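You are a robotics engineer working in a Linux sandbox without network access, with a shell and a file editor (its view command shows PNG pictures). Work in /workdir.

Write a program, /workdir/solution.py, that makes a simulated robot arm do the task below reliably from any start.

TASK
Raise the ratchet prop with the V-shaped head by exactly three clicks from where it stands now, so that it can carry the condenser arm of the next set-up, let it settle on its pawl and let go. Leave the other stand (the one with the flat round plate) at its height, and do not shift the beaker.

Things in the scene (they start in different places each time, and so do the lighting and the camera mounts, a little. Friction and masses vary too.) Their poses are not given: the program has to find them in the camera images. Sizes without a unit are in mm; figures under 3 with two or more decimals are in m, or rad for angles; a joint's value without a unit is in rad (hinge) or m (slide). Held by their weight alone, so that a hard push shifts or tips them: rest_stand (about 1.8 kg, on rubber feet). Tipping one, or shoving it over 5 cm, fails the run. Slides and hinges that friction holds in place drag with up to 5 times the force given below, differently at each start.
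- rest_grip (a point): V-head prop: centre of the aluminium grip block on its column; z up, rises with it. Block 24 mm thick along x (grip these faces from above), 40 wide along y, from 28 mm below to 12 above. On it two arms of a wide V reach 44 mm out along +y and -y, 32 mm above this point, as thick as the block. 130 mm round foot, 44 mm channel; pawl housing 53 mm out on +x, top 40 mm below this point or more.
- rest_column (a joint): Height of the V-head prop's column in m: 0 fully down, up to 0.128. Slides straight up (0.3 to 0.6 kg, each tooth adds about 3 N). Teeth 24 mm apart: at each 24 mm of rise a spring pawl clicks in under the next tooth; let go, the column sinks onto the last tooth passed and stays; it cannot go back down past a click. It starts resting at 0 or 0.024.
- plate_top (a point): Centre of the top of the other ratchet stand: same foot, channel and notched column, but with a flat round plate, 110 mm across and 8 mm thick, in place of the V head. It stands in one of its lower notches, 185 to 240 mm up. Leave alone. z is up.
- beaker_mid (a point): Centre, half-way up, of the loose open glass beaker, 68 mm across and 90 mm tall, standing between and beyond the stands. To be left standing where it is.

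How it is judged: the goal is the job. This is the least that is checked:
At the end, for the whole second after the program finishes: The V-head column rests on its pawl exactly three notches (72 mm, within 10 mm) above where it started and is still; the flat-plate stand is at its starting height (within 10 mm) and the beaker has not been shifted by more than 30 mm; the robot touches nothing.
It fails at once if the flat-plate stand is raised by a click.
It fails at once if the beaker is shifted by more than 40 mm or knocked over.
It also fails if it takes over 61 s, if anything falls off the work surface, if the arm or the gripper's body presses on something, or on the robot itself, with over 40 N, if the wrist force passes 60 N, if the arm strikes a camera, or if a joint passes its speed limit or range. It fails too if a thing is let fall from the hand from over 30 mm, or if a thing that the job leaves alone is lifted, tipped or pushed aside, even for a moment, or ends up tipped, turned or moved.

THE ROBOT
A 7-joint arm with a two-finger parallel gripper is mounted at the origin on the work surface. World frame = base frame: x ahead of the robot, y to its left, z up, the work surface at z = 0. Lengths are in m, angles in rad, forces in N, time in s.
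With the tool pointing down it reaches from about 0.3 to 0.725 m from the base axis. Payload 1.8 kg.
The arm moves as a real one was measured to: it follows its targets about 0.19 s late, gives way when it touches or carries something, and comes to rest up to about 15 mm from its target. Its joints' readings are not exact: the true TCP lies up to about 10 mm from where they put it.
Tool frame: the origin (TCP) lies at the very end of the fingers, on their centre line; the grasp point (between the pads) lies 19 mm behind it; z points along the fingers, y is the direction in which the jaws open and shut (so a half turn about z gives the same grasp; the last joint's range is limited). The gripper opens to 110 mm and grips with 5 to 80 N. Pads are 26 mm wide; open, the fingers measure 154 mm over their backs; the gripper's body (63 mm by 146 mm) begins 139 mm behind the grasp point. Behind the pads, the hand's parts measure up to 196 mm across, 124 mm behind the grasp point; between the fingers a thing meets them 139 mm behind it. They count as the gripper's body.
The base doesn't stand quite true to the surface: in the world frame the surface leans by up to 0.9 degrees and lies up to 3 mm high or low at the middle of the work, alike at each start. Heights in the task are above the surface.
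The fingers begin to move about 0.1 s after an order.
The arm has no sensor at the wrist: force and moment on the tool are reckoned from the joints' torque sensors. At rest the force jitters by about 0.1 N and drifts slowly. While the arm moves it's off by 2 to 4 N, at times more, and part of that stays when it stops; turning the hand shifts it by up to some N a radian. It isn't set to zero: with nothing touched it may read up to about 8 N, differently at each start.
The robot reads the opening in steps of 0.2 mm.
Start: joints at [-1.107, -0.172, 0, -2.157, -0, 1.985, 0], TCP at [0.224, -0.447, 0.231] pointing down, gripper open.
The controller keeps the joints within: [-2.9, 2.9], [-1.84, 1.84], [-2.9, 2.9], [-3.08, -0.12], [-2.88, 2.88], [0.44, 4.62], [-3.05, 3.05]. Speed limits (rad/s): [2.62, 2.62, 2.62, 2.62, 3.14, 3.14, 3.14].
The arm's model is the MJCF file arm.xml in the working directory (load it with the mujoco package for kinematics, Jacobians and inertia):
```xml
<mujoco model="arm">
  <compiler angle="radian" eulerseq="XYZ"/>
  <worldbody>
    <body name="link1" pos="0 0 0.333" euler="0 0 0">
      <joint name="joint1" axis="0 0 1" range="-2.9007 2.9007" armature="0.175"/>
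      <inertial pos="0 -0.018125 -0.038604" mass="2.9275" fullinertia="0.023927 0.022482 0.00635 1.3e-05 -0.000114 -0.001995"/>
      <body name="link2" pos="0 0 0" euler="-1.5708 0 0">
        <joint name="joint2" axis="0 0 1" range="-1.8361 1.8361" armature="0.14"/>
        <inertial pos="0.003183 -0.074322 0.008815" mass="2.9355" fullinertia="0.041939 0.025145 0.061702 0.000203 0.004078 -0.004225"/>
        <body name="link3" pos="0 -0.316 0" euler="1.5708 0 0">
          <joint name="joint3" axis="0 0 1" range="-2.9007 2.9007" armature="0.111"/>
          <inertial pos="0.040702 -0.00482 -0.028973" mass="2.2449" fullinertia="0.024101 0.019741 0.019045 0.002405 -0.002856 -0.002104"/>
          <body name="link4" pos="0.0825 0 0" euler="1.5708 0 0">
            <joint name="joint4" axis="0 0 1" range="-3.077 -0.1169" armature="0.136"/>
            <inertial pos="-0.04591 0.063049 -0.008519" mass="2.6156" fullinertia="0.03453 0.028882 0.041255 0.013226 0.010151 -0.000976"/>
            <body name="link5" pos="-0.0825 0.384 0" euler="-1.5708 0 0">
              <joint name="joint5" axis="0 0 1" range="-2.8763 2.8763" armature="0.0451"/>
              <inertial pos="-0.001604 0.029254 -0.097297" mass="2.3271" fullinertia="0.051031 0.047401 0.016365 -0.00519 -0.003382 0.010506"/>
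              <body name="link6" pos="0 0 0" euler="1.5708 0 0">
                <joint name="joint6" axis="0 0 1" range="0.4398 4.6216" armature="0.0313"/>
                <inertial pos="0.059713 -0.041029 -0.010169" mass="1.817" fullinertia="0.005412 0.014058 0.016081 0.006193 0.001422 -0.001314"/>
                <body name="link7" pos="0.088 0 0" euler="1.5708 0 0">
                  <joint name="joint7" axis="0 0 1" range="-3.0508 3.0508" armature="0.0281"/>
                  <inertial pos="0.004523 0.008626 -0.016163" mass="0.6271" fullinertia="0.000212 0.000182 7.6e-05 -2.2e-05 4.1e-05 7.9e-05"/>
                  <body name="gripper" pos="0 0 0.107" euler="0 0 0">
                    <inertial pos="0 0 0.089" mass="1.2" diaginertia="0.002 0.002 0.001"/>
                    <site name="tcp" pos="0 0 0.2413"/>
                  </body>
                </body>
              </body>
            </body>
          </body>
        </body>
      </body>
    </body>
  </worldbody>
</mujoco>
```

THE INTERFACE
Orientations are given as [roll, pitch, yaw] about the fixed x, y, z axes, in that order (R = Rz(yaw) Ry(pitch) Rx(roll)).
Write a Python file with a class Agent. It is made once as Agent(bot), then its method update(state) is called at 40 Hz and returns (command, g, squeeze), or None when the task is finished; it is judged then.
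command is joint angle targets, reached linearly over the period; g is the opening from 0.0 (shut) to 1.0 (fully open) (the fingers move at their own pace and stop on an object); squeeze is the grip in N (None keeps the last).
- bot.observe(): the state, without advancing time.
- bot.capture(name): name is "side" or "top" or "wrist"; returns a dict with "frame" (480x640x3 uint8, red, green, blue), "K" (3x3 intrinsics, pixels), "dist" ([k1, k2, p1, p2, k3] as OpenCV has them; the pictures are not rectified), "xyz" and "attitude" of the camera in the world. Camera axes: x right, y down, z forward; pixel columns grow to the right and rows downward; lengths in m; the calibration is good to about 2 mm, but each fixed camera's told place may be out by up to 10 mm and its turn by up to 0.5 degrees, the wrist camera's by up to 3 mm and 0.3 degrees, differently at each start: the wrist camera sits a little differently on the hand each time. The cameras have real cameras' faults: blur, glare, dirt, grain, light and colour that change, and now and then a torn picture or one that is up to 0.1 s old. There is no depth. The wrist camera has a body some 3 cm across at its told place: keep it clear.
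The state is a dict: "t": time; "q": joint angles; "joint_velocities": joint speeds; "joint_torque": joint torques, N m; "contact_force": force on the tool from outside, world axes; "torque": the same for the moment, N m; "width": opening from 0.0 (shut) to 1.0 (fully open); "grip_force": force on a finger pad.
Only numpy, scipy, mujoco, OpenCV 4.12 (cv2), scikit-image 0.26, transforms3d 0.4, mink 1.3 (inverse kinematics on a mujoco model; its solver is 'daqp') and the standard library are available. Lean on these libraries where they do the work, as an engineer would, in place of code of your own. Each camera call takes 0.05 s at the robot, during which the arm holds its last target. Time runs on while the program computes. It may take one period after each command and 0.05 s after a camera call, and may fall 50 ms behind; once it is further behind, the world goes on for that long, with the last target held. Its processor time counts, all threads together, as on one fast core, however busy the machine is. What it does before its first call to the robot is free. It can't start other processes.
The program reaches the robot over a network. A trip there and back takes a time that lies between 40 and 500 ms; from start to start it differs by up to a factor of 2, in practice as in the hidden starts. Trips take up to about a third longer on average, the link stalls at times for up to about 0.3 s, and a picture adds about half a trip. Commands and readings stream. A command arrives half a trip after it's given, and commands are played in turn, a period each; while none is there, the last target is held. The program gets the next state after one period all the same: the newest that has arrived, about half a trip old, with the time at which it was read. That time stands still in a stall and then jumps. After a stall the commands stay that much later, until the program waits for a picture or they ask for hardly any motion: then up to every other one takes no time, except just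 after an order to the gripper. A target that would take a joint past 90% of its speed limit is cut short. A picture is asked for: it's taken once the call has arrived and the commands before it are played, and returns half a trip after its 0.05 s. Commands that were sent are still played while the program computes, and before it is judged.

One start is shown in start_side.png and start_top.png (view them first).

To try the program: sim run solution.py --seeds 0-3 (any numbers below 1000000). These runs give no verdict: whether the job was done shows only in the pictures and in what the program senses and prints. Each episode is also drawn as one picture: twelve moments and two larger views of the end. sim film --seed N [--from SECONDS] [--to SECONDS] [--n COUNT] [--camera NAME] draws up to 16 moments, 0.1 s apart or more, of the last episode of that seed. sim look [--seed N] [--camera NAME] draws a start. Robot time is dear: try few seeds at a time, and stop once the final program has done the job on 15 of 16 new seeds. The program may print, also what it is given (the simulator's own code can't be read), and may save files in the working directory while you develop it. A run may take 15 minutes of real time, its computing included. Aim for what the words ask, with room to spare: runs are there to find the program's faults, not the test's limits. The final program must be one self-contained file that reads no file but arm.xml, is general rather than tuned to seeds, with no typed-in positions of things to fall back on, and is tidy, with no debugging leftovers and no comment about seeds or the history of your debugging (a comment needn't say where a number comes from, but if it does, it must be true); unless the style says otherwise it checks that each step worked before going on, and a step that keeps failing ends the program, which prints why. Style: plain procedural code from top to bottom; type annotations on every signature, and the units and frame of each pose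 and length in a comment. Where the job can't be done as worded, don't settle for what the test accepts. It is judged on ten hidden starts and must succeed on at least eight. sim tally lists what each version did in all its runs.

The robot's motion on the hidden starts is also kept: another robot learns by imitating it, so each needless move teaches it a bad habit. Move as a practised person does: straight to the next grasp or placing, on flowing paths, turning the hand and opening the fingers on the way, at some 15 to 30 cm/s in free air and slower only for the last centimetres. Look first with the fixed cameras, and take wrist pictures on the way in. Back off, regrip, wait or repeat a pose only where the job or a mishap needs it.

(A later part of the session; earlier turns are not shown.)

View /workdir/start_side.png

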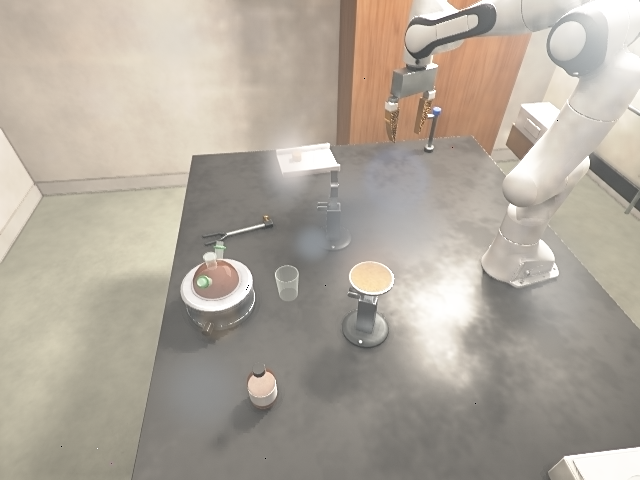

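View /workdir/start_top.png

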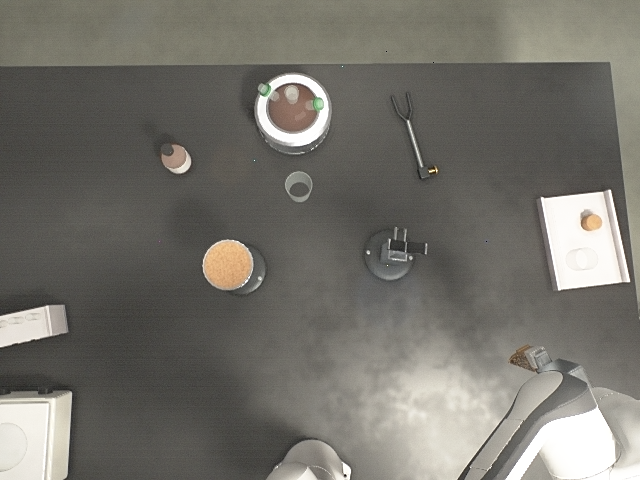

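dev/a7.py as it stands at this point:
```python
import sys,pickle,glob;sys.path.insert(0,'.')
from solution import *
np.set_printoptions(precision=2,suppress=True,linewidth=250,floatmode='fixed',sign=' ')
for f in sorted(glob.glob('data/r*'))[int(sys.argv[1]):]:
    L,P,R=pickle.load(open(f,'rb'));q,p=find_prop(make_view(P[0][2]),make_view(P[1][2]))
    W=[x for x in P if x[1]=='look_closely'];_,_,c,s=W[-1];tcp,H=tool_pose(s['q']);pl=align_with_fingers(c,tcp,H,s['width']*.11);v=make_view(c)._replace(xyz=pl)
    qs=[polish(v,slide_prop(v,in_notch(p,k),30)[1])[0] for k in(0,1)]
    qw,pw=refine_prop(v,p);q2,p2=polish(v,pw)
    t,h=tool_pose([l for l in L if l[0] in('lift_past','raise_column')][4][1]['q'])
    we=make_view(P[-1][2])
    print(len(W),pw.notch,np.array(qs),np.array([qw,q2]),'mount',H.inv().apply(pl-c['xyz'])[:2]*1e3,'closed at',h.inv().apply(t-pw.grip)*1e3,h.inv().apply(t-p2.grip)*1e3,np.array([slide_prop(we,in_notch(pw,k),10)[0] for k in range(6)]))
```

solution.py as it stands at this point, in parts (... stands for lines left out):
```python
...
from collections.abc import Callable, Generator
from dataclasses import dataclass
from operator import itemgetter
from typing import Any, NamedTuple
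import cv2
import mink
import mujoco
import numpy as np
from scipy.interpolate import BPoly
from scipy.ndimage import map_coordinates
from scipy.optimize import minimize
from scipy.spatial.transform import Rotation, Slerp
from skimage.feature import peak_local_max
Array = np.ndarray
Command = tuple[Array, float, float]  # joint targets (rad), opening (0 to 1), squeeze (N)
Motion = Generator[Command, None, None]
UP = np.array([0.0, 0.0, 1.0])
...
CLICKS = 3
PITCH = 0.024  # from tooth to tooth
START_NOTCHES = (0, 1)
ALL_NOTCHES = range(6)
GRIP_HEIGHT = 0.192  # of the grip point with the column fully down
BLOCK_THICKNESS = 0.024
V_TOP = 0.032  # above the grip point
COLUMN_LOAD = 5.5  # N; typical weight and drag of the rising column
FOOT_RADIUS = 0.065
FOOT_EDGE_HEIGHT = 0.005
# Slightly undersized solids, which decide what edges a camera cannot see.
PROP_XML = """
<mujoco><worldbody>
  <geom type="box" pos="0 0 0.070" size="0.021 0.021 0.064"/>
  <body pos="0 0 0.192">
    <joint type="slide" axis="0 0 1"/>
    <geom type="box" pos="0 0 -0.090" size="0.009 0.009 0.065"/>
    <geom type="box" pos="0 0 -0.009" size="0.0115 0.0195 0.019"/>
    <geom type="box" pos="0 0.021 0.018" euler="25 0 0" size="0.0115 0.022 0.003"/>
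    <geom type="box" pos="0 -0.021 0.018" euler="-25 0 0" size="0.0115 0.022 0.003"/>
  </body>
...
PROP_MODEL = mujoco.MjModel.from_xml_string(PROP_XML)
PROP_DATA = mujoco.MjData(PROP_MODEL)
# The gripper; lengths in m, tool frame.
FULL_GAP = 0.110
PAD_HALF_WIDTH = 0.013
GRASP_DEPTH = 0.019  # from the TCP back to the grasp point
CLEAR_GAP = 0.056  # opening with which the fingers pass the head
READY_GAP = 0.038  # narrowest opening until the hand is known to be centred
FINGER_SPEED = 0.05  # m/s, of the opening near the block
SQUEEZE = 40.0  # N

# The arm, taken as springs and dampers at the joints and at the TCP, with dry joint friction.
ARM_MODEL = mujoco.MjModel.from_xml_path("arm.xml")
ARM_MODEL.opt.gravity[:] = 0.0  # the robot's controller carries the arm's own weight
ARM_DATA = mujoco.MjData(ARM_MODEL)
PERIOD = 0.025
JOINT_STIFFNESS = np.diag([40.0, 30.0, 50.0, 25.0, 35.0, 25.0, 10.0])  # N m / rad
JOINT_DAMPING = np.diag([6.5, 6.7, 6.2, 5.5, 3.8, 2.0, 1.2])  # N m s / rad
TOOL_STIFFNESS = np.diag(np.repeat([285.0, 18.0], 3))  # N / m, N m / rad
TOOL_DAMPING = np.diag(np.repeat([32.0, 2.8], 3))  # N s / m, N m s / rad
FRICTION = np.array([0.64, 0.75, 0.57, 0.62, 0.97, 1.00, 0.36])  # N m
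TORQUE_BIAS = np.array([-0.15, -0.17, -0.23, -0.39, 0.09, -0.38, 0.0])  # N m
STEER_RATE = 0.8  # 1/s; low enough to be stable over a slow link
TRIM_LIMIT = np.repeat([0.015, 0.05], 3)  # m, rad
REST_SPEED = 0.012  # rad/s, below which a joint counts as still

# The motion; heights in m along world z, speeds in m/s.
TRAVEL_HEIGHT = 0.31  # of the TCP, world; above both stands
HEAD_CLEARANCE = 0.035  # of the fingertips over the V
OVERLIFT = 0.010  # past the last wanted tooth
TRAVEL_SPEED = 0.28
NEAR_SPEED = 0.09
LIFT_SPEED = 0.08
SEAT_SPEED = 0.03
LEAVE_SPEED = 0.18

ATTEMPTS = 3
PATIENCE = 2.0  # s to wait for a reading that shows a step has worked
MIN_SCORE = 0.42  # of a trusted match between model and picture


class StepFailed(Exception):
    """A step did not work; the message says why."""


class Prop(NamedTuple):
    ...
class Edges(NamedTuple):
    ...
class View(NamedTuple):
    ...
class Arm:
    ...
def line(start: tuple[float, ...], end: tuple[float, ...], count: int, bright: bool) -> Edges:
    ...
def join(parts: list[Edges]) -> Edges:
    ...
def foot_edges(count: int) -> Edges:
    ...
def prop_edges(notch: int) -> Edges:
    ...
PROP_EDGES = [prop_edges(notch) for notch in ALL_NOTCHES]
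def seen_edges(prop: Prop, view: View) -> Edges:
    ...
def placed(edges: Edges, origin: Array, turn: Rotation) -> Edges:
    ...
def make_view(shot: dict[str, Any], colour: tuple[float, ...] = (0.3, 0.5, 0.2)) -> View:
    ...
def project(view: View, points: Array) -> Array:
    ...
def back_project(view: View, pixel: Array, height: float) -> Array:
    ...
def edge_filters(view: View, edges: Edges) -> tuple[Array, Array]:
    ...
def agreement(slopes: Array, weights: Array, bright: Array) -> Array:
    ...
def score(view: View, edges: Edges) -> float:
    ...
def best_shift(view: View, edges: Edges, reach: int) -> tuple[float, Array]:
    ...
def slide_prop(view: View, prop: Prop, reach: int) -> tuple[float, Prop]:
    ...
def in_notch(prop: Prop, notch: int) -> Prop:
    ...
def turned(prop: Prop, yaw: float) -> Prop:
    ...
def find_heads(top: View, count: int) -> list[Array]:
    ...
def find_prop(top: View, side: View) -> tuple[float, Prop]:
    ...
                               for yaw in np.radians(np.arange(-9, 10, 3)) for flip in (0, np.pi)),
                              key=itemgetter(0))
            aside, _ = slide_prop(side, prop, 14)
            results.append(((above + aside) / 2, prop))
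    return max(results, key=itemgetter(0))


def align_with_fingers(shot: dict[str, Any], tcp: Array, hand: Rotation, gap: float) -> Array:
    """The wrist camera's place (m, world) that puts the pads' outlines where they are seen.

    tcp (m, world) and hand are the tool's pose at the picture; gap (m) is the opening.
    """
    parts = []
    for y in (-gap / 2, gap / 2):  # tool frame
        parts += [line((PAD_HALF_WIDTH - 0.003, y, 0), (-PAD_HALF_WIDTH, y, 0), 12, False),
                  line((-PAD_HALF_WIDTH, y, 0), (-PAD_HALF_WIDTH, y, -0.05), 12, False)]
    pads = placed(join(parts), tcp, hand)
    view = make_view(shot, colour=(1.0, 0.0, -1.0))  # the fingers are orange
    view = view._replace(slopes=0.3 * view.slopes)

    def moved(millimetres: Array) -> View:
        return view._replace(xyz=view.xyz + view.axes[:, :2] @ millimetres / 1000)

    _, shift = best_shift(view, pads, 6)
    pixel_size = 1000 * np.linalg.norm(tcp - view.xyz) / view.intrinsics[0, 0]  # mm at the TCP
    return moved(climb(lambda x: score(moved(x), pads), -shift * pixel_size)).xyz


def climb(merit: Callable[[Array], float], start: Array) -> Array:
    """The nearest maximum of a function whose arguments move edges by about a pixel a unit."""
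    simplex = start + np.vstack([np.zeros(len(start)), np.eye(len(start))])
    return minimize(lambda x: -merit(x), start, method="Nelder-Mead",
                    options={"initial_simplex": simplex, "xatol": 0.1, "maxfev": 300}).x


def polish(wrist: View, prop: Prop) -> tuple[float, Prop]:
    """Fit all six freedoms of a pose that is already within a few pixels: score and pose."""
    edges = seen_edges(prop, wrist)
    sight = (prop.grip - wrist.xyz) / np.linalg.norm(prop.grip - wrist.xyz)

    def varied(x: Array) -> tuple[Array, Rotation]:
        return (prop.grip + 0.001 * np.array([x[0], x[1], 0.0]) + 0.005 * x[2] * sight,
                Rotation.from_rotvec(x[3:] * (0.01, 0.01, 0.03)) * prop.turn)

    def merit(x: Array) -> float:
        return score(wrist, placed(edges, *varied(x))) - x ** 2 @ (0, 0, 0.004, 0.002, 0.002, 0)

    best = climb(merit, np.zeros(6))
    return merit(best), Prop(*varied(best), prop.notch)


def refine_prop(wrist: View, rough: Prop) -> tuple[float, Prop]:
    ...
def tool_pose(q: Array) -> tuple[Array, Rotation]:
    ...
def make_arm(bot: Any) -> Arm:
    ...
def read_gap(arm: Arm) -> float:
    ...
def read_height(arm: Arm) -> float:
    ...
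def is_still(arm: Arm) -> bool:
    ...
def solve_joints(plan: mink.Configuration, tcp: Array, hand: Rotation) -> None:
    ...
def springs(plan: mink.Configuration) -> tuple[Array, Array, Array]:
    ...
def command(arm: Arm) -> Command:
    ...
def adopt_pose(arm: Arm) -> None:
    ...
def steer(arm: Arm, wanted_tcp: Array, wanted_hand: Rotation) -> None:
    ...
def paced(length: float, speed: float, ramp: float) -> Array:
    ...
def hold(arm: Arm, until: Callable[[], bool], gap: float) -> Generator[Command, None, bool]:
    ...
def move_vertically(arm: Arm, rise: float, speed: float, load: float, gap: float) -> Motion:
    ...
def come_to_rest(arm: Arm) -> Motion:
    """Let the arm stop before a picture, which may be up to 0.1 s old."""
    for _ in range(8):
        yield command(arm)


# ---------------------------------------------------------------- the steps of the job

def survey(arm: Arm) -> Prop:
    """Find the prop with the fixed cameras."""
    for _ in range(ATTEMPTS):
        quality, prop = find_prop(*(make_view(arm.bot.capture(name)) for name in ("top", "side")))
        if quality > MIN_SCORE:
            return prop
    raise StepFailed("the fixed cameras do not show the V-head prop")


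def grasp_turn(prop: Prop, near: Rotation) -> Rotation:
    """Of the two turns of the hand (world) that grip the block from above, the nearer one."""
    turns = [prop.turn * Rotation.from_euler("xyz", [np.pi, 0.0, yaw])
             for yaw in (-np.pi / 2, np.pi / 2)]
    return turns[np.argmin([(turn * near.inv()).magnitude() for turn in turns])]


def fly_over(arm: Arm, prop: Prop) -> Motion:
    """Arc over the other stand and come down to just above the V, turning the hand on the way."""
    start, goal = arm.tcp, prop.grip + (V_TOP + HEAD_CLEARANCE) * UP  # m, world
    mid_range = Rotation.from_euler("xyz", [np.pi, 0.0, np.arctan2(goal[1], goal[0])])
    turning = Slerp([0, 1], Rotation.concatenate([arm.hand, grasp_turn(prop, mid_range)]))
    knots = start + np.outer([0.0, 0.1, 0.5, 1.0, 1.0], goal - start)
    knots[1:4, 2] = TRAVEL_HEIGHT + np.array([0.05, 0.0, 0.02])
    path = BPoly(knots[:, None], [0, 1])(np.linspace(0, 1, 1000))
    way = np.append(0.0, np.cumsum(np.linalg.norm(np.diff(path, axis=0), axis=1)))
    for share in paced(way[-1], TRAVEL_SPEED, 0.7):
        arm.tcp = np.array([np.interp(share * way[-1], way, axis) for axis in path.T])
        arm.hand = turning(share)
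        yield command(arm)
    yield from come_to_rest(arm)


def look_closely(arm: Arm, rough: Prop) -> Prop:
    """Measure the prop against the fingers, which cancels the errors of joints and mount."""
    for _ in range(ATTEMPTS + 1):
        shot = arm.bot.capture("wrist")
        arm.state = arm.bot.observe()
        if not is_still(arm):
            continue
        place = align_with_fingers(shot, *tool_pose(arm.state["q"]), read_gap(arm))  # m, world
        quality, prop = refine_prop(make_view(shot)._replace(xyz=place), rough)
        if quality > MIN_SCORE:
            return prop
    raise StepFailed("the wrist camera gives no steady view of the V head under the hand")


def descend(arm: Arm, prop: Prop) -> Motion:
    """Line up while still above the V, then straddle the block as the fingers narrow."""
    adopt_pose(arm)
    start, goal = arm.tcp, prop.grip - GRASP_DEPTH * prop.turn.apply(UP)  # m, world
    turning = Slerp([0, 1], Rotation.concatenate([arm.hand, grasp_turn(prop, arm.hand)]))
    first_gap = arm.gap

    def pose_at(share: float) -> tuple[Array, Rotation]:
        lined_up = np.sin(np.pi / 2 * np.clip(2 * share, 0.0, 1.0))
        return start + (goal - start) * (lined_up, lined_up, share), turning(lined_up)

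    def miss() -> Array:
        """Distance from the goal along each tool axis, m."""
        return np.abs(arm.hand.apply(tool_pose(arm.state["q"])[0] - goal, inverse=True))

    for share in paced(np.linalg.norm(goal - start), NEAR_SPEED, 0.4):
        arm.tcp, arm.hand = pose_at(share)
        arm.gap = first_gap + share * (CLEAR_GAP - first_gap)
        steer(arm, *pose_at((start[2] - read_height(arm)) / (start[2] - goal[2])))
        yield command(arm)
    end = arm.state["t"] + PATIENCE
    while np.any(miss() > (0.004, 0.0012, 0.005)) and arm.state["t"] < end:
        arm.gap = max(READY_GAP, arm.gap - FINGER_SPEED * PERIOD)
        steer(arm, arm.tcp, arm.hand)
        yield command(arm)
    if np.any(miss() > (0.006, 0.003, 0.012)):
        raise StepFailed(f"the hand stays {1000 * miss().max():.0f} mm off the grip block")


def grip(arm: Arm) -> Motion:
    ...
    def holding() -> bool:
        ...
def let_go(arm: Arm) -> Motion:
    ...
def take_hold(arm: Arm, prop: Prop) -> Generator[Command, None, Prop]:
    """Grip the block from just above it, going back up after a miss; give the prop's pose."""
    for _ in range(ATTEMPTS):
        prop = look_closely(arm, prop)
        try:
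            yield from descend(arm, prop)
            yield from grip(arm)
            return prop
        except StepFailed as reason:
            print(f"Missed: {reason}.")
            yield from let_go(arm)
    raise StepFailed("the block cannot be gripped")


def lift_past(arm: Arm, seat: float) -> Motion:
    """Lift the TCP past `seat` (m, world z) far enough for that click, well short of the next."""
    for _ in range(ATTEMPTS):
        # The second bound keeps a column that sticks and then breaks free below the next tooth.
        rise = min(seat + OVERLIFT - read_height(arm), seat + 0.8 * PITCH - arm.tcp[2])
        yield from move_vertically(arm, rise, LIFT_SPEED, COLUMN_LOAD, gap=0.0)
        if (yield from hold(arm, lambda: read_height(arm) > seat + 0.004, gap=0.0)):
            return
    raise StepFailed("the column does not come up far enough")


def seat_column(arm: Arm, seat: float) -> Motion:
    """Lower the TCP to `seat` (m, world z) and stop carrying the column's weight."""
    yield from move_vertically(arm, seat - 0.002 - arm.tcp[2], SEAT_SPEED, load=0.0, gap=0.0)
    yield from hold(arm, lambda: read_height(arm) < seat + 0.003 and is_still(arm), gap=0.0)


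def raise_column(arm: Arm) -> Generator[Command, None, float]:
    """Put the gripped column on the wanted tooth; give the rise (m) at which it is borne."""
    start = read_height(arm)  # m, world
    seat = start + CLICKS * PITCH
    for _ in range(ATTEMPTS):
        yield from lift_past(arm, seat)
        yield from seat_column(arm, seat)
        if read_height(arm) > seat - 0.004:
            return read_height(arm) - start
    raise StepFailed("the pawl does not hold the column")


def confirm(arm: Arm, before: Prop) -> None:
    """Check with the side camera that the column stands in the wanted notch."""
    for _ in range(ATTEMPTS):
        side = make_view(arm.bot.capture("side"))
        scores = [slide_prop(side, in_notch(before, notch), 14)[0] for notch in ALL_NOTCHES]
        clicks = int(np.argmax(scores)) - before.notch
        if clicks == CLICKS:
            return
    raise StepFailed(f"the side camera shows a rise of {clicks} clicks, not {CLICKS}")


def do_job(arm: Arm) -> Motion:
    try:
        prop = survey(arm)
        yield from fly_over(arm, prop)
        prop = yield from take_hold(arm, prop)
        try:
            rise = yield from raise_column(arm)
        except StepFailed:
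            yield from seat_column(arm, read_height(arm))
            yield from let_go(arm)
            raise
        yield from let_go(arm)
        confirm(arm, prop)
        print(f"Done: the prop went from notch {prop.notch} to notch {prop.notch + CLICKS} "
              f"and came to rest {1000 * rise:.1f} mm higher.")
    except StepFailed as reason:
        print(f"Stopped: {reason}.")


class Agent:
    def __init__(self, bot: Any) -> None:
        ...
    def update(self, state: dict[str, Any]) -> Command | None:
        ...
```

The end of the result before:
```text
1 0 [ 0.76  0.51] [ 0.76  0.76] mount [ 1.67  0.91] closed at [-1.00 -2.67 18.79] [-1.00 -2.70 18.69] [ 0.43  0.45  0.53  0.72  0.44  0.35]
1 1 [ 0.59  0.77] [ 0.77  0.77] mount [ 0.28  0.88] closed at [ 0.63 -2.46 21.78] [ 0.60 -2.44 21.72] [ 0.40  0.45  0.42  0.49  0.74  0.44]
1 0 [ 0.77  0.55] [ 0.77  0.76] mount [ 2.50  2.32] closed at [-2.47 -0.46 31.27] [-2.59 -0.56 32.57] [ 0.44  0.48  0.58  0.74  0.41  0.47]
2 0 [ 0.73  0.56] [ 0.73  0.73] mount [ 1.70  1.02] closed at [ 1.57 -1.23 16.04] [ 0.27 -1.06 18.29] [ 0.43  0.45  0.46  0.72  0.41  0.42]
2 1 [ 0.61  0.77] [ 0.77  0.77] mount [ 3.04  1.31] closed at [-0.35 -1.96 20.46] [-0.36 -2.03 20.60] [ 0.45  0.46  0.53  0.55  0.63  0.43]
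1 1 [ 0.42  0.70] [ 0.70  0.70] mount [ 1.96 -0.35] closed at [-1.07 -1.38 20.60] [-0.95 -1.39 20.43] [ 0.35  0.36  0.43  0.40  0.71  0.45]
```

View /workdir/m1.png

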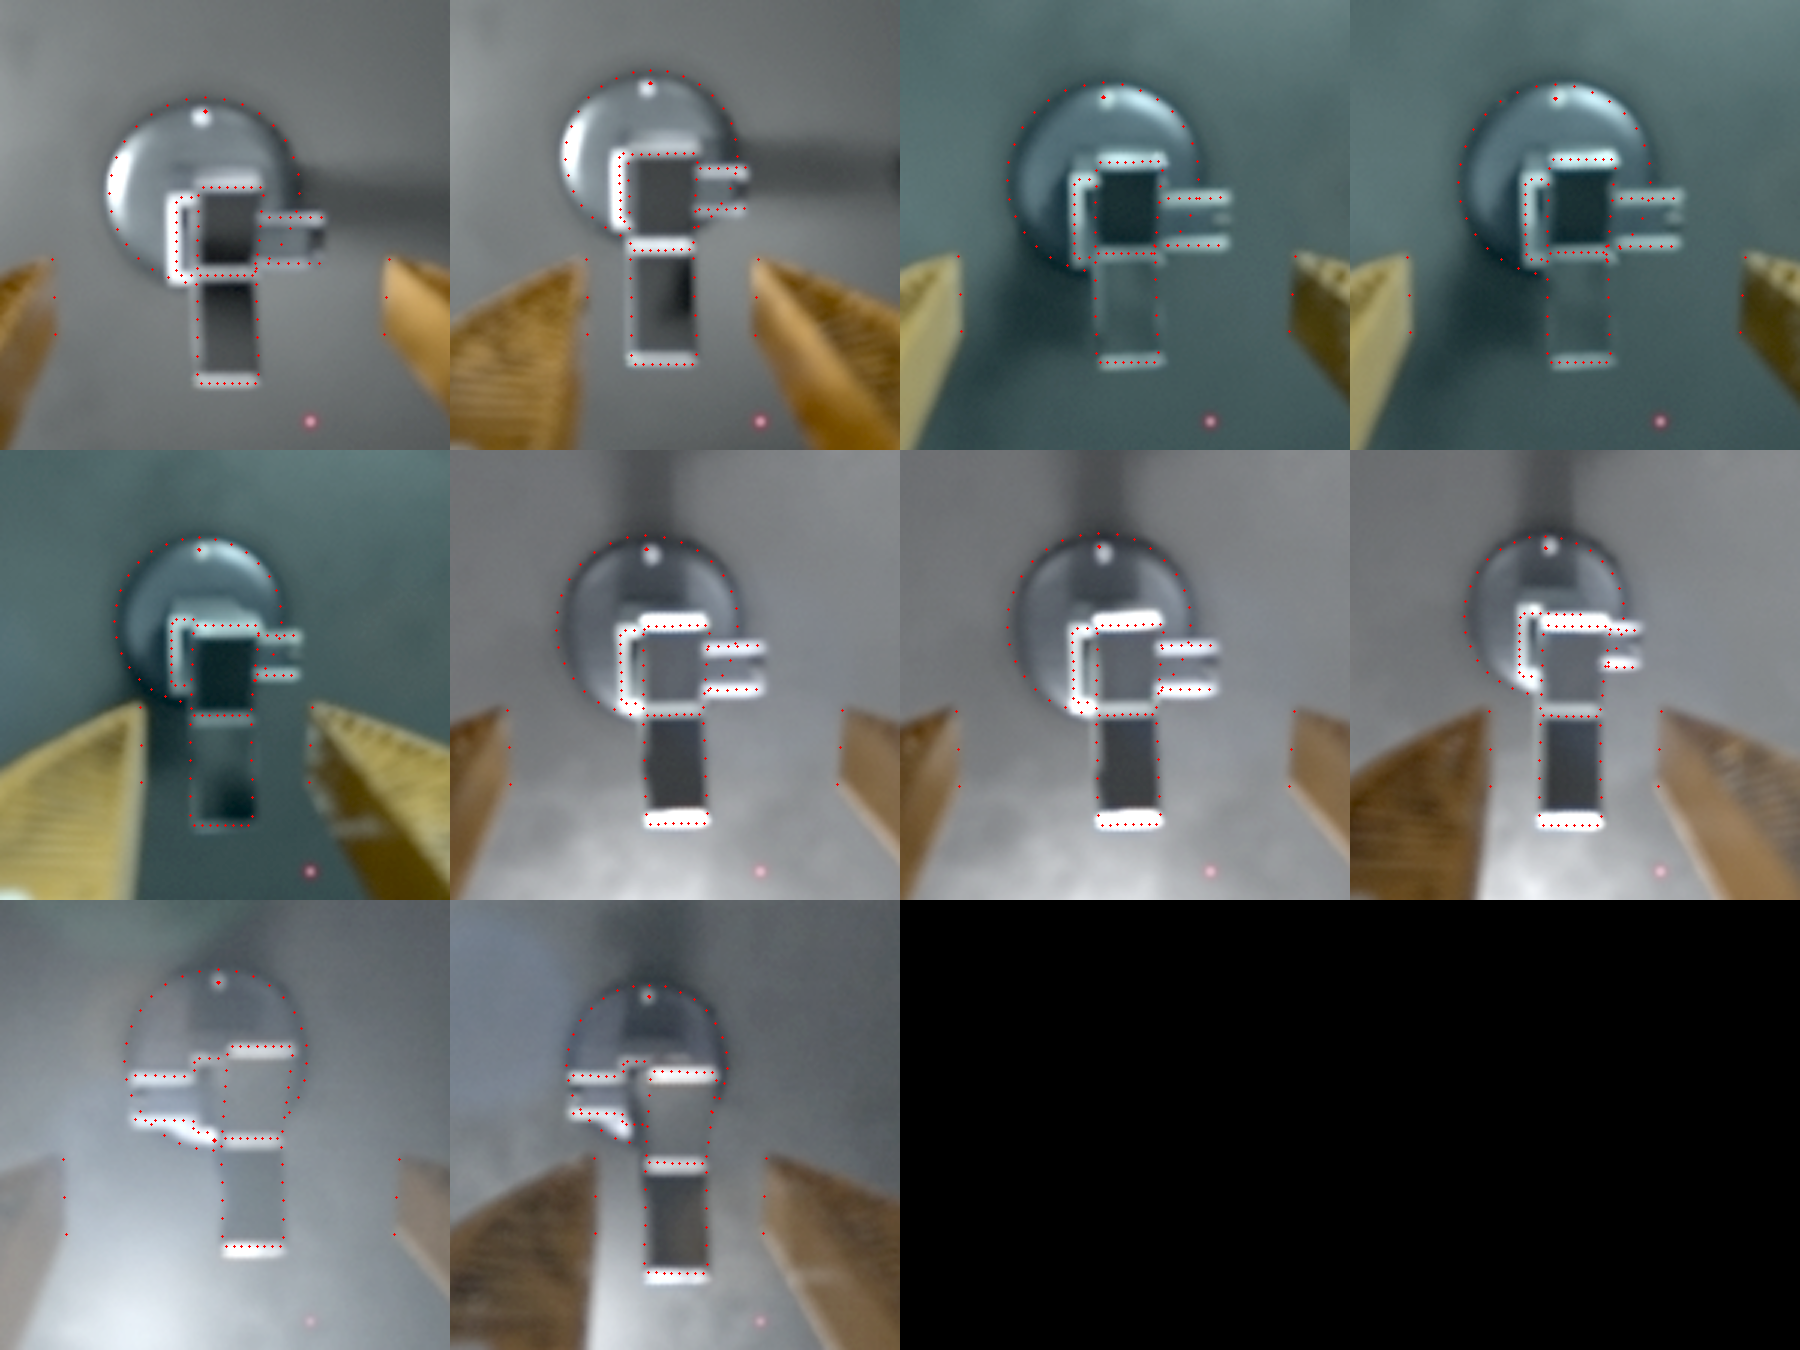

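```bash
cd /workdir; cat > dev/a8.py <<'E'
import sys,pickle,glob;sys.path.insert(0,'.')
from solution import *
np.set_printoptions(precision=1,suppress=True,linewidth=250,floatmode='fixed',sign=' ')
for f in sorted(glob.glob('data/r*'))[int(sys.argv[1]):]:
    L,P,R=pickle.load(open(f,'rb'));G=[l[1] for l in L if l[0]=='grip'];F0=np.mean([s['contact_force'] for s in G if .27<s['width']<.4],0);H=tool_pose(G[0]['q'])[1]
    U=[l[1] for l in L if l[0] in('lift_past','seat_column')];z=np.array([tool_pose(s['q'])[0][2] for s in U]);z=(z-z[0])*1e3;F=np.array([s['contact_force'] for s in U])-F0;k=z.argmax()
    fl=np.array([tool_pose(l[1]['q'])[0] for l in L if l[0]=='fly_over']);g=R['look_closely'][0];far=(fl[:,0]>.3)&(np.linalg.norm((fl-g)[:,:2],axis=1)>.12)
    print('peak %.1f'%z[k],'load %.1f'%-F[:k][(z[:k]>5)&(z[:k]<75),2].mean(),'close lat %.1f'%max(abs(H.inv().apply(s['contact_force']-F0)[1]) for s in G),'lift lat',abs(F[:,:2]).max(0),'land %.1f'%F[k:,2].max(),'min fly z',fl[far,2].min().round(3) if far.any() else None)
    print('    F(56..78)',np.interp(np.arange(56,80,2),z[:k],-F[:k,2]))
E
python dev/a8.py 2
```

```text
peak 82.4 load 9.8 close lat 5.0 lift lat [ 4.4  2.9] land 3.6 min fly z 0.312
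    F(56..78) [  8.4   9.3  10.2  10.3  10.1   8.8   8.3   8.0   7.1   7.1   7.2   6.6]
peak 85.0 load 8.7 close lat 2.7 lift lat [ 2.1  3.1] land 1.6 min fly z 0.302
    F(56..78) [  9.4  10.2  10.2  10.4   9.9   8.9   8.7   8.2   8.2   8.0   7.4   7.5]
peak 84.6 load 9.9 close lat 3.8 lift lat [ 4.4  2.8] land 6.9 min fly z 0.309
    F(56..78) [ 10.0  10.4  10.7  10.1   9.7   9.2   9.1   9.0   8.4   8.5   8.4   8.1]
peak 83.9 load 7.6 close lat 2.2 lift lat [ 2.2  2.6] land 11.0 min fly z 0.311
    F(56..78) [ 6.1  6.8  7.5  7.7  7.8  7.8  7.8  7.4  7.0  7.1  6.6  6.1]
```

```bash
cd /workdir; python - <<'E'
s=open('solution.py').read()
def between(a,b,new):
    global s
    i=s.index(a);j=s.index(b,i);s=s[:i]+new+s[j:]
def rep(a,b):
    global s
    assert s.count(a)==1,a
    s=s.replace(a,b)
rep('COLUMN_LOAD = 5.5  # N; typical weight and drag of the rising column','COLUMN_WEIGHT = 4.5  # N; the middle of its range')
rep('SEAT_SPEED = 0.03','SEAT_SPEED = 0.022')
rep('REST_SPEED = 0.012','REST_SPEED = 0.015')
rep('range(8):','range(12):')
rep('''  <body pos="0 0 0.192">''','''  <geom type="box" pos="0.037 0 0.138" size="0.016 0.012 0.004"/>
  <body pos="0 0 0.192">''')
rep('SQUEEZE = 40.0  # N\n','''SQUEEZE = 40.0  # N
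SIGHT_OFFSET = np.array([0.0, -0.0015, 0.0])  # from where the block is seen to where jaws meet it
''')
rep('MIN_SCORE = 0.42  # of a trusted match between model and picture','''BLOCKED_FORCE = 10.0  # N pushing up on the descending hand
GOOD_SCORE = 0.60  # a match between model and picture that needs no second look
MIN_SCORE = 0.48  # the poorest match that is acted on''')
between('def survey','def grasp_turn','''def best_look(look: Callable[[], tuple[float, Prop]], complaint: str) -> Prop:
    """Take pictures until one matches well, or else use the best of them if it is fair."""
    results = []
    for _ in range(ATTEMPTS):
        quality, prop = look()
        if quality > GOOD_SCORE:
            return prop
        results.append((quality, prop))
    quality, prop = max(results, key=itemgetter(0))
    if quality < MIN_SCORE:
        raise StepFailed(complaint)
    return prop


def survey(arm: Arm) -> Prop:
    """Find the prop with the fixed cameras."""
    def look() -> tuple[float, Prop]:
        return find_prop(make_view(arm.bot.capture("top")), make_view(arm.bot.capture("side")))

    return best_look(look, "the fixed cameras do not show the V-head prop")


''')
between('def look_closely','def descend','''def look_closely(arm: Arm, rough: Prop) -> Prop:
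    """Measure the prop against the fingers, which cancels the errors of joints and mount."""
    def look() -> tuple[float, Prop]:
        shot = arm.bot.capture("wrist")
        arm.state = arm.bot.observe()
        if not is_still(arm):
            return 0.0, rough
        tcp, hand = tool_pose(arm.state["q"])
        eye = align_with_fingers(shot, tcp, hand, read_gap(arm))  # m, world
        return refine_prop(make_view(shot)._replace(xyz=eye + hand.apply(SIGHT_OFFSET)), rough)

    return best_look(look, "the wrist camera gives no steady view of the V head under the hand")


''')
rep('''    first_gap = arm.gap

''','''    first_gap, free_force = arm.gap, arm.state["contact_force"][2]

''')
rep('''    for share in paced(np.linalg.norm(goal - start), NEAR_SPEED, 0.4):
''','''    def check_free() -> None:
        if arm.state["contact_force"][2] - free_force > BLOCKED_FORCE:
            raise StepFailed("the fingers meet something on the way down")

    for share in paced(np.linalg.norm(goal - start), NEAR_SPEED, 0.4):
        check_free()
''')
rep('''        arm.gap = max(READY_GAP''','''        check_free()
        arm.gap = max(READY_GAP''')
between('''    for _ in range(ATTEMPTS):
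        # The second bound''','    raise StepFailed("the column does not come','''    rise = seat + OVERLIFT - read_height(arm)
    for _ in range(ATTEMPTS):
        yield from move_vertically(arm, rise, LIFT_SPEED, COLUMN_WEIGHT, gap=0.0)
        if (yield from hold(arm, lambda: read_height(arm) > seat + 0.003, gap=0.0)):
            return
        # Add little at a time, lest a sticking column break free and jump a further tooth.
        rise = OVERLIFT
''')
between('def confirm','def do_job','''def confirm(arm: Arm, before: Prop) -> None:
    """Check with the wrist camera that the free column stands in the wanted notch."""
    def look() -> tuple[float, Prop]:
        wrist = make_view(arm.bot.capture("wrist"))
        return max((slide_prop(wrist, in_notch(before, notch), 10) for notch in ALL_NOTCHES),
                   key=itemgetter(0))

    clicks = best_look(look, "the wrist camera does not show the raised prop").notch - before.notch
    if clicks != CLICKS:
        raise StepFailed(f"the wrist camera shows a rise of {clicks} clicks, not {CLICKS}")


''')
rep('''    """Lower the TCP to `seat` (m, world z) and stop carrying the column's weight."""''','''    """Lower the TCP to `seat` (m, world z), stop carrying the column, and let it settle."""''')
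rep('''    sight = (prop.grip - wrist.xyz) / np.linalg.norm(prop.grip - wrist.xyz)

    def varied(x: Array) -> tuple[Array, Rotation]:
''','''    sight = (prop.grip - wrist.xyz) / np.linalg.norm(prop.grip - wrist.xyz)  # unit, world

    def varied(x: Array) -> tuple[Array, Rotation]:
        """The grip point (m, world) and turn, stepped in x, y, range, two leans and yaw."""
''')
rep('''    def merit(x: Array) -> float:
''','''    def merit(x: Array) -> float:
        """The match, less a cost on range and lean, which one picture shows poorly."""
''')
i=s.index('def climb');j=s.index('def polish');c=s[i:j];s=s[:i]+s[j:];rep('def align_with_fingers',c+'def align_with_fingers')
rep('''    knots = start + np.outer([0.0, 0.1, 0.5, 1.0, 1.0], goal - start)''','''    knots = start + np.outer([0.0, 0.1, 0.5, 1.0, 1.0], goal - start)  # Bezier points, m, world''')
rep('''    seat = start + CLICKS * PITCH
''','''    seat = start + CLICKS * PITCH  # TCP height with the column on the wanted tooth, m, world
''')
open('solution.py','w').write(s)
E
awk 'length>100' solution.py; sed -n '/^def fly_over/,$p' solution.py; python dev/a7.py 0
(cat solution.py; echo EXTRA=0; cat dev/tail.py) > dev/run.py; for s in 22 31 35 41; do sim run dev/run.py --seeds $s; done;  python dev/a7.py -4; python dev/a8.py -4
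```

```text
def fly_over(arm: Arm, prop: Prop) -> Motion:
    """Arc over the other stand and come down to just above the V, turning the hand on the way."""
    start, goal = arm.tcp, prop.grip + (V_TOP + HEAD_CLEARANCE) * UP  # m, world
    mid_range = Rotation.from_euler("xyz", [np.pi, 0.0, np.arctan2(goal[1], goal[0])])
    turning = Slerp([0, 1], Rotation.concatenate([arm.hand, grasp_turn(prop, mid_range)]))
    knots = start + np.outer([0.0, 0.1, 0.5, 1.0, 1.0], goal - start)  # Bezier points, m, world
    knots[1:4, 2] = TRAVEL_HEIGHT + np.array([0.05, 0.0, 0.02])
    path = BPoly(knots[:, None], [0, 1])(np.linspace(0, 1, 1000))
    way = np.append(0.0, np.cumsum(np.linalg.norm(np.diff(path, axis=0), axis=1)))
    for share in paced(way[-1], TRAVEL_SPEED, 0.7):
        arm.tcp = np.array([np.interp(share * way[-1], way, axis) for axis in path.T])
        arm.hand = turning(share)
        yield command(arm)
    yield from come_to_rest(arm)


def look_closely(arm: Arm, rough: Prop) -> Prop:
    """Measure the prop against the fingers, which cancels the errors of joints and mount."""
    def look() -> tuple[float, Prop]:
        shot = arm.bot.capture("wrist")
        arm.state = arm.bot.observe()
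        if not is_still(arm):
            return 0.0, rough
        tcp, hand = tool_pose(arm.state["q"])
        eye = align_with_fingers(shot, tcp, hand, read_gap(arm))  # m, world
        return refine_prop(make_view(shot)._replace(xyz=eye + hand.apply(SIGHT_OFFSET)), rough)

    return best_look(look, "the wrist camera gives no steady view of the V head under the hand")


def descend(arm: Arm, prop: Prop) -> Motion:
    """Line up while still above the V, then straddle the block as the fingers narrow."""
    adopt_pose(arm)
    start, goal = arm.tcp, prop.grip - GRASP_DEPTH * prop.turn.apply(UP)  # m, world
    turning = Slerp([0, 1], Rotation.concatenate([arm.hand, grasp_turn(prop, arm.hand)]))
    first_gap, free_force = arm.gap, arm.state["contact_force"][2]

    def pose_at(share: float) -> tuple[Array, Rotation]:
        lined_up = np.sin(np.pi / 2 * np.clip(2 * share, 0.0, 1.0))
        return start + (goal - start) * (lined_up, lined_up, share), turning(lined_up)

    def miss() -> Array:
        """Distance from the goal along each tool axis, m."""
        return np.abs(arm.hand.apply(tool_pose(arm.state["q"])[0] - goal, inverse=True))

    def check_free() -> None:
        if arm.state["contact_force"][2] - free_force > BLOCKED_FORCE:
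            raise StepFailed("the fingers meet something on the way down")

    for share in paced(np.linalg.norm(goal - start), NEAR_SPEED, 0.4):
        check_free()
        arm.tcp, arm.hand = pose_at(share)
        arm.gap = first_gap + share * (CLEAR_GAP - first_gap)
        steer(arm, *pose_at((start[2] - read_height(arm)) / (start[2] - goal[2])))
        yield command(arm)
    end = arm.state["t"] + PATIENCE
    while np.any(miss() > (0.004, 0.0012, 0.005)) and arm.state["t"] < end:
        check_free()
        arm.gap = max(READY_GAP, arm.gap - FINGER_SPEED * PERIOD)
        steer(arm, arm.tcp, arm.hand)
        yield command(arm)
    if np.any(miss() > (0.006, 0.003, 0.012)):
        raise StepFailed(f"the hand stays {1000 * miss().max():.0f} mm off the grip block")


def grip(arm: Arm) -> Motion:
    """Close gently on the block, then squeeze it."""
    def holding() -> bool:
        return (arm.state["grip_force"] > 0.7 * SQUEEZE
                and abs(read_gap(arm) - BLOCK_THICKNESS) < 0.005)

    yield from hold(arm, lambda: arm.gap < BLOCK_THICKNESS - 0.002, gap=0.0)
    arm.gap = 0.0
    if not (yield from hold(arm, holding, gap=0.0)):
        raise StepFailed(f"the fingers close to {1000 * read_gap(arm):.0f} mm, not on the block")
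    adopt_pose(arm)


def let_go(arm: Arm) -> Motion:
    """Open the fingers and draw them straight up, clear of the V."""
    arm.gap, arm.load = read_gap(arm), 0.0
    if not (yield from hold(arm, lambda: read_gap(arm) > BLOCK_THICKNESS
                            and arm.state["grip_force"] < 2.0, CLEAR_GAP)):
        raise StepFailed("the fingers do not come free")
    yield from move_vertically(arm, GRASP_DEPTH + V_TOP + HEAD_CLEARANCE, LEAVE_SPEED,
                               load=0.0, gap=CLEAR_GAP)
    yield from come_to_rest(arm)


def take_hold(arm: Arm, prop: Prop) -> Generator[Command, None, Prop]:
    """Grip the block from just above it, going back up after a miss; give the prop's pose."""
    for _ in range(ATTEMPTS):
        prop = look_closely(arm, prop)
        try:
            yield from descend(arm, prop)
            yield from grip(arm)
            return prop
        except StepFailed as reason:
            print(f"Missed: {reason}.")
            yield from let_go(arm)
    raise StepFailed("the block cannot be gripped")


def lift_past(arm: Arm, seat: float) -> Motion:
    """Lift the TCP past `seat` (m, world z) far enough for that click, well short of the next."""
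    rise = seat + OVERLIFT - read_height(arm)
    for _ in range(ATTEMPTS):
        yield from move_vertically(arm, rise, LIFT_SPEED, COLUMN_WEIGHT, gap=0.0)
        if (yield from hold(arm, lambda: read_height(arm) > seat + 0.003, gap=0.0)):
            return
        # Add little at a time, lest a sticking column break free and jump a further tooth.
        rise = OVERLIFT
    raise StepFailed("the column does not come up far enough")


def seat_column(arm: Arm, seat: float) -> Motion:
    """Lower the TCP to `seat` (m, world z), stop carrying the column, and let it settle."""
    yield from move_vertically(arm, seat - 0.002 - arm.tcp[2], SEAT_SPEED, load=0.0, gap=0.0)
    yield from hold(arm, lambda: read_height(arm) < seat + 0.003 and is_still(arm), gap=0.0)


def raise_column(arm: Arm) -> Generator[Command, None, float]:
    """Put the gripped column on the wanted tooth; give the rise (m) at which it is borne."""
    start = read_height(arm)  # m, world
    seat = start + CLICKS * PITCH  # TCP height with the column on the wanted tooth, m, world
    for _ in range(ATTEMPTS):
        yield from lift_past(arm, seat)
        yield from seat_column(arm, seat)
        if read_height(arm) > seat - 0.004:
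            return read_height(arm) - start
    raise StepFailed("the pawl does not hold the column")


def confirm(arm: Arm, before: Prop) -> None:
    """Check with the wrist camera that the free column stands in the wanted notch."""
    def look() -> tuple[float, Prop]:
        wrist = make_view(arm.bot.capture("wrist"))
        return max((slide_prop(wrist, in_notch(before, notch), 10) for notch in ALL_NOTCHES),
                   key=itemgetter(0))

    clicks = best_look(look, "the wrist camera does not show the raised prop").notch - before.notch
    if clicks != CLICKS:
        raise StepFailed(f"the wrist camera shows a rise of {clicks} clicks, not {CLICKS}")


def do_job(arm: Arm) -> Motion:
    try:
        prop = survey(arm)
        yield from fly_over(arm, prop)
        prop = yield from take_hold(arm, prop)
        try:
            rise = yield from raise_column(arm)
        except StepFailed:
            yield from seat_column(arm, read_height(arm))
            yield from let_go(arm)
            raise
        yield from let_go(arm)
        confirm(arm, prop)
        print(f"Done: the prop went from notch {prop.notch} to notch {prop.notch + CLICKS} "
              f"and came to rest {1000 * rise:.1f} mm higher.")
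    except StepFailed as reason:
        print(f"Stopped: {reason}.")


class Agent:
    def __init__(self, bot: Any) -> None:
        self.arm = make_arm(bot)
        self.job = do_job(self.arm)

    def update(self, state: dict[str, Any]) -> Command | None:
        self.arm.state = state
        return next(self.job, None)
1 0 [ 0.77  0.59] [ 0.76  0.76] mount [ 1.67  0.91] closed at [-0.93 -2.79 18.56] [-0.93 -2.79 18.56] [ 0.43  0.45  0.51  0.72  0.45  0.35]
1 1 [ 0.59  0.78] [ 0.78  0.78] mount [ 0.28  0.88] closed at [ 0.40 -2.42 22.80] [ 0.33 -2.37 22.85] [ 0.39  0.46  0.43  0.48  0.73  0.45]
1 0 [ 0.78  0.56] [ 0.78  0.78] mount [ 2.50  2.32] closed at [-2.57 -0.47 32.19] [-2.64 -0.55 32.73] [ 0.45  0.48  0.60  0.75  0.41  0.48]
2 0 [ 0.74  0.57] [ 0.74  0.74] mount [ 1.70  1.02] closed at [ 1.59 -1.29 15.36] [ 0.40 -1.21 17.19] [ 0.43  0.46  0.48  0.73  0.41  0.42]
2 1 [ 0.62  0.78] [ 0.78  0.78] mount [ 3.04  1.31] closed at [-0.18 -1.98 20.02] [-0.34 -1.96 20.49] [ 0.45  0.46  0.52  0.53  0.61  0.38]
1 1 [ 0.41  0.70] [ 0.70  0.71] mount [ 1.96 -0.35] closed at [-1.11 -1.32 20.69] [-1.00 -1.38 20.47] [ 0.35  0.36  0.42  0.39  0.72  0.45]
seed 22: ran (15.21 s, 0.5 s of it while the program computed)
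  peaks (forces smoothed over 0.04 s; joint_speed as a share of its limit): {'wrist_N': 8.85, 'joint_speed': 0.23}
  printed:
    survey [ 0.4563 -0.2713  0.216 ] [ 0.  0. 42.] 1
    look_closely [ 0.4575 -0.2746  0.2136] [-0.3  0.4 43.5] 1
    Done: the prop went from notch 1 to notch 4 and came to rest 71.9 mm higher.
    data/r1799216777798618647.pkl
seed 22 drawn, picture: /workdir/pics/film_9_22.png
1 run
seed 31: ran (13.63 s, 0.49 s of it while the program computed)
  peaks (forces smoothed over 0.04 s; joint_speed as a share of its limit): {'wrist_N': 9.22, 'joint_speed': 0.28}
  printed:
    survey [ 0.4666 -0.1253  0.216 ] [  0.   0. -30.] 1
    look_closely [ 0.4513 -0.1352  0.2191] [ -0.4   0.2 -27.2] 1
    Done: the prop went from notch 1 to notch 4 and came to rest 71.8 mm higher.
    data/r1799216796238681845.pkl
seed 31 drawn, picture: /workdir/pics/film_10_31.png
1 run
seed 35: ran (14.02 s, 0.46 s of it while the program computed)
  peaks (forces smoothed over 0.04 s; joint_speed as a share of its limit): {'wrist_N': 9.54, 'joint_speed': 0.22}
  printed:
    survey [ 0.4606 -0.3322  0.216 ] [ 0.  0. 48.] 1
    look_closely [ 0.454  -0.3334  0.216 ] [ 0.   0.4 46.6] 1
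    Done: the prop went from notch 1 to notch 4 and came to rest 71.9 mm higher.
    data/r1799216814680380065.pkl
seed 35 drawn, picture: /workdir/pics/film_11_35.png
1 run
seed 41: ran (16.11 s, 0.4 s of it while the program computed)
  peaks (forces smoothed over 0.04 s; joint_speed as a share of its limit): {'wrist_N': 11.36, 'joint_speed': 0.39}
  printed:
    survey [ 0.6124 -0.3075  0.216 ] [ 0.  0. 30.] 1
    look_closely [ 0.6161 -0.3203  0.2145] [ 0.1  0.1 29.1] 1
    Done: the prop went from notch 1 to notch 4 and came to rest 72.1 mm higher.
    data/r1799216832055129676.pkl
seed 41 drawn, picture: /workdir/pics/film_12_41.png
1 run
1 1 [ 0.62  0.80] [ 0.80  0.80] mount [ 2.09  0.13] closed at [ 0.71 -3.82 18.71] [ 1.14 -3.97 17.45] [ 0.40  0.43  0.51  0.48  0.78  0.43]
1 1 [ 0.56  0.75] [ 0.78  0.77] mount [ 0.11 -1.49] closed at [ 1.56 -1.01 17.45] [ 0.95 -0.92 19.87] [ 0.39  0.40  0.43  0.47  0.70  0.39]
1 1 [ 0.57  0.71] [ 0.70  0.71] mount [ 2.18 -0.63] closed at [-1.17 -1.29 19.70] [-1.09 -1.00 19.42] [ 0.43  0.42  0.45  0.46  0.69  0.41]
1 1 [ 0.65  0.78] [ 0.78  0.78] mount [-0.38  0.29] closed at [-0.88 -3.04 18.66] [-0.78 -3.03 18.10] [ 0.35  0.42  0.43  0.50  0.75  0.48]
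peak 82.4 load 8.8 close lat 3.4 lift lat [ 2.5  2.0] land 3.7 min fly z 0.321
    F(56..78) [ 7.6  8.7  8.9  9.5  9.5  8.4  8.0  7.4  7.1  6.7  6.1  6.1]
peak 81.8 load 9.0 close lat 1.7 lift lat [ 2.3  1.6] land -3.0 min fly z 0.322
    F(56..78) [  8.4   9.8  10.4  10.6  10.6   9.8   9.4   8.7   8.4   8.1   7.9   7.5]
peak 81.5 load 10.2 close lat 0.8 lift lat [ 2.6  1.5] land 2.2 min fly z 0.32
    F(56..78) [ 10.3  11.4  12.1  12.2  12.1  11.8  11.2  10.6   9.8   9.7   9.5   9.0]
peak 77.6 load 10.0 close lat 3.2 lift lat [ 2.2  2.4] land 4.5 min fly z 0.31
    F(56..78) [  8.7   9.3  10.1  10.9  11.1   9.9   9.1   8.2   6.6   6.9   7.3   8.0]
```

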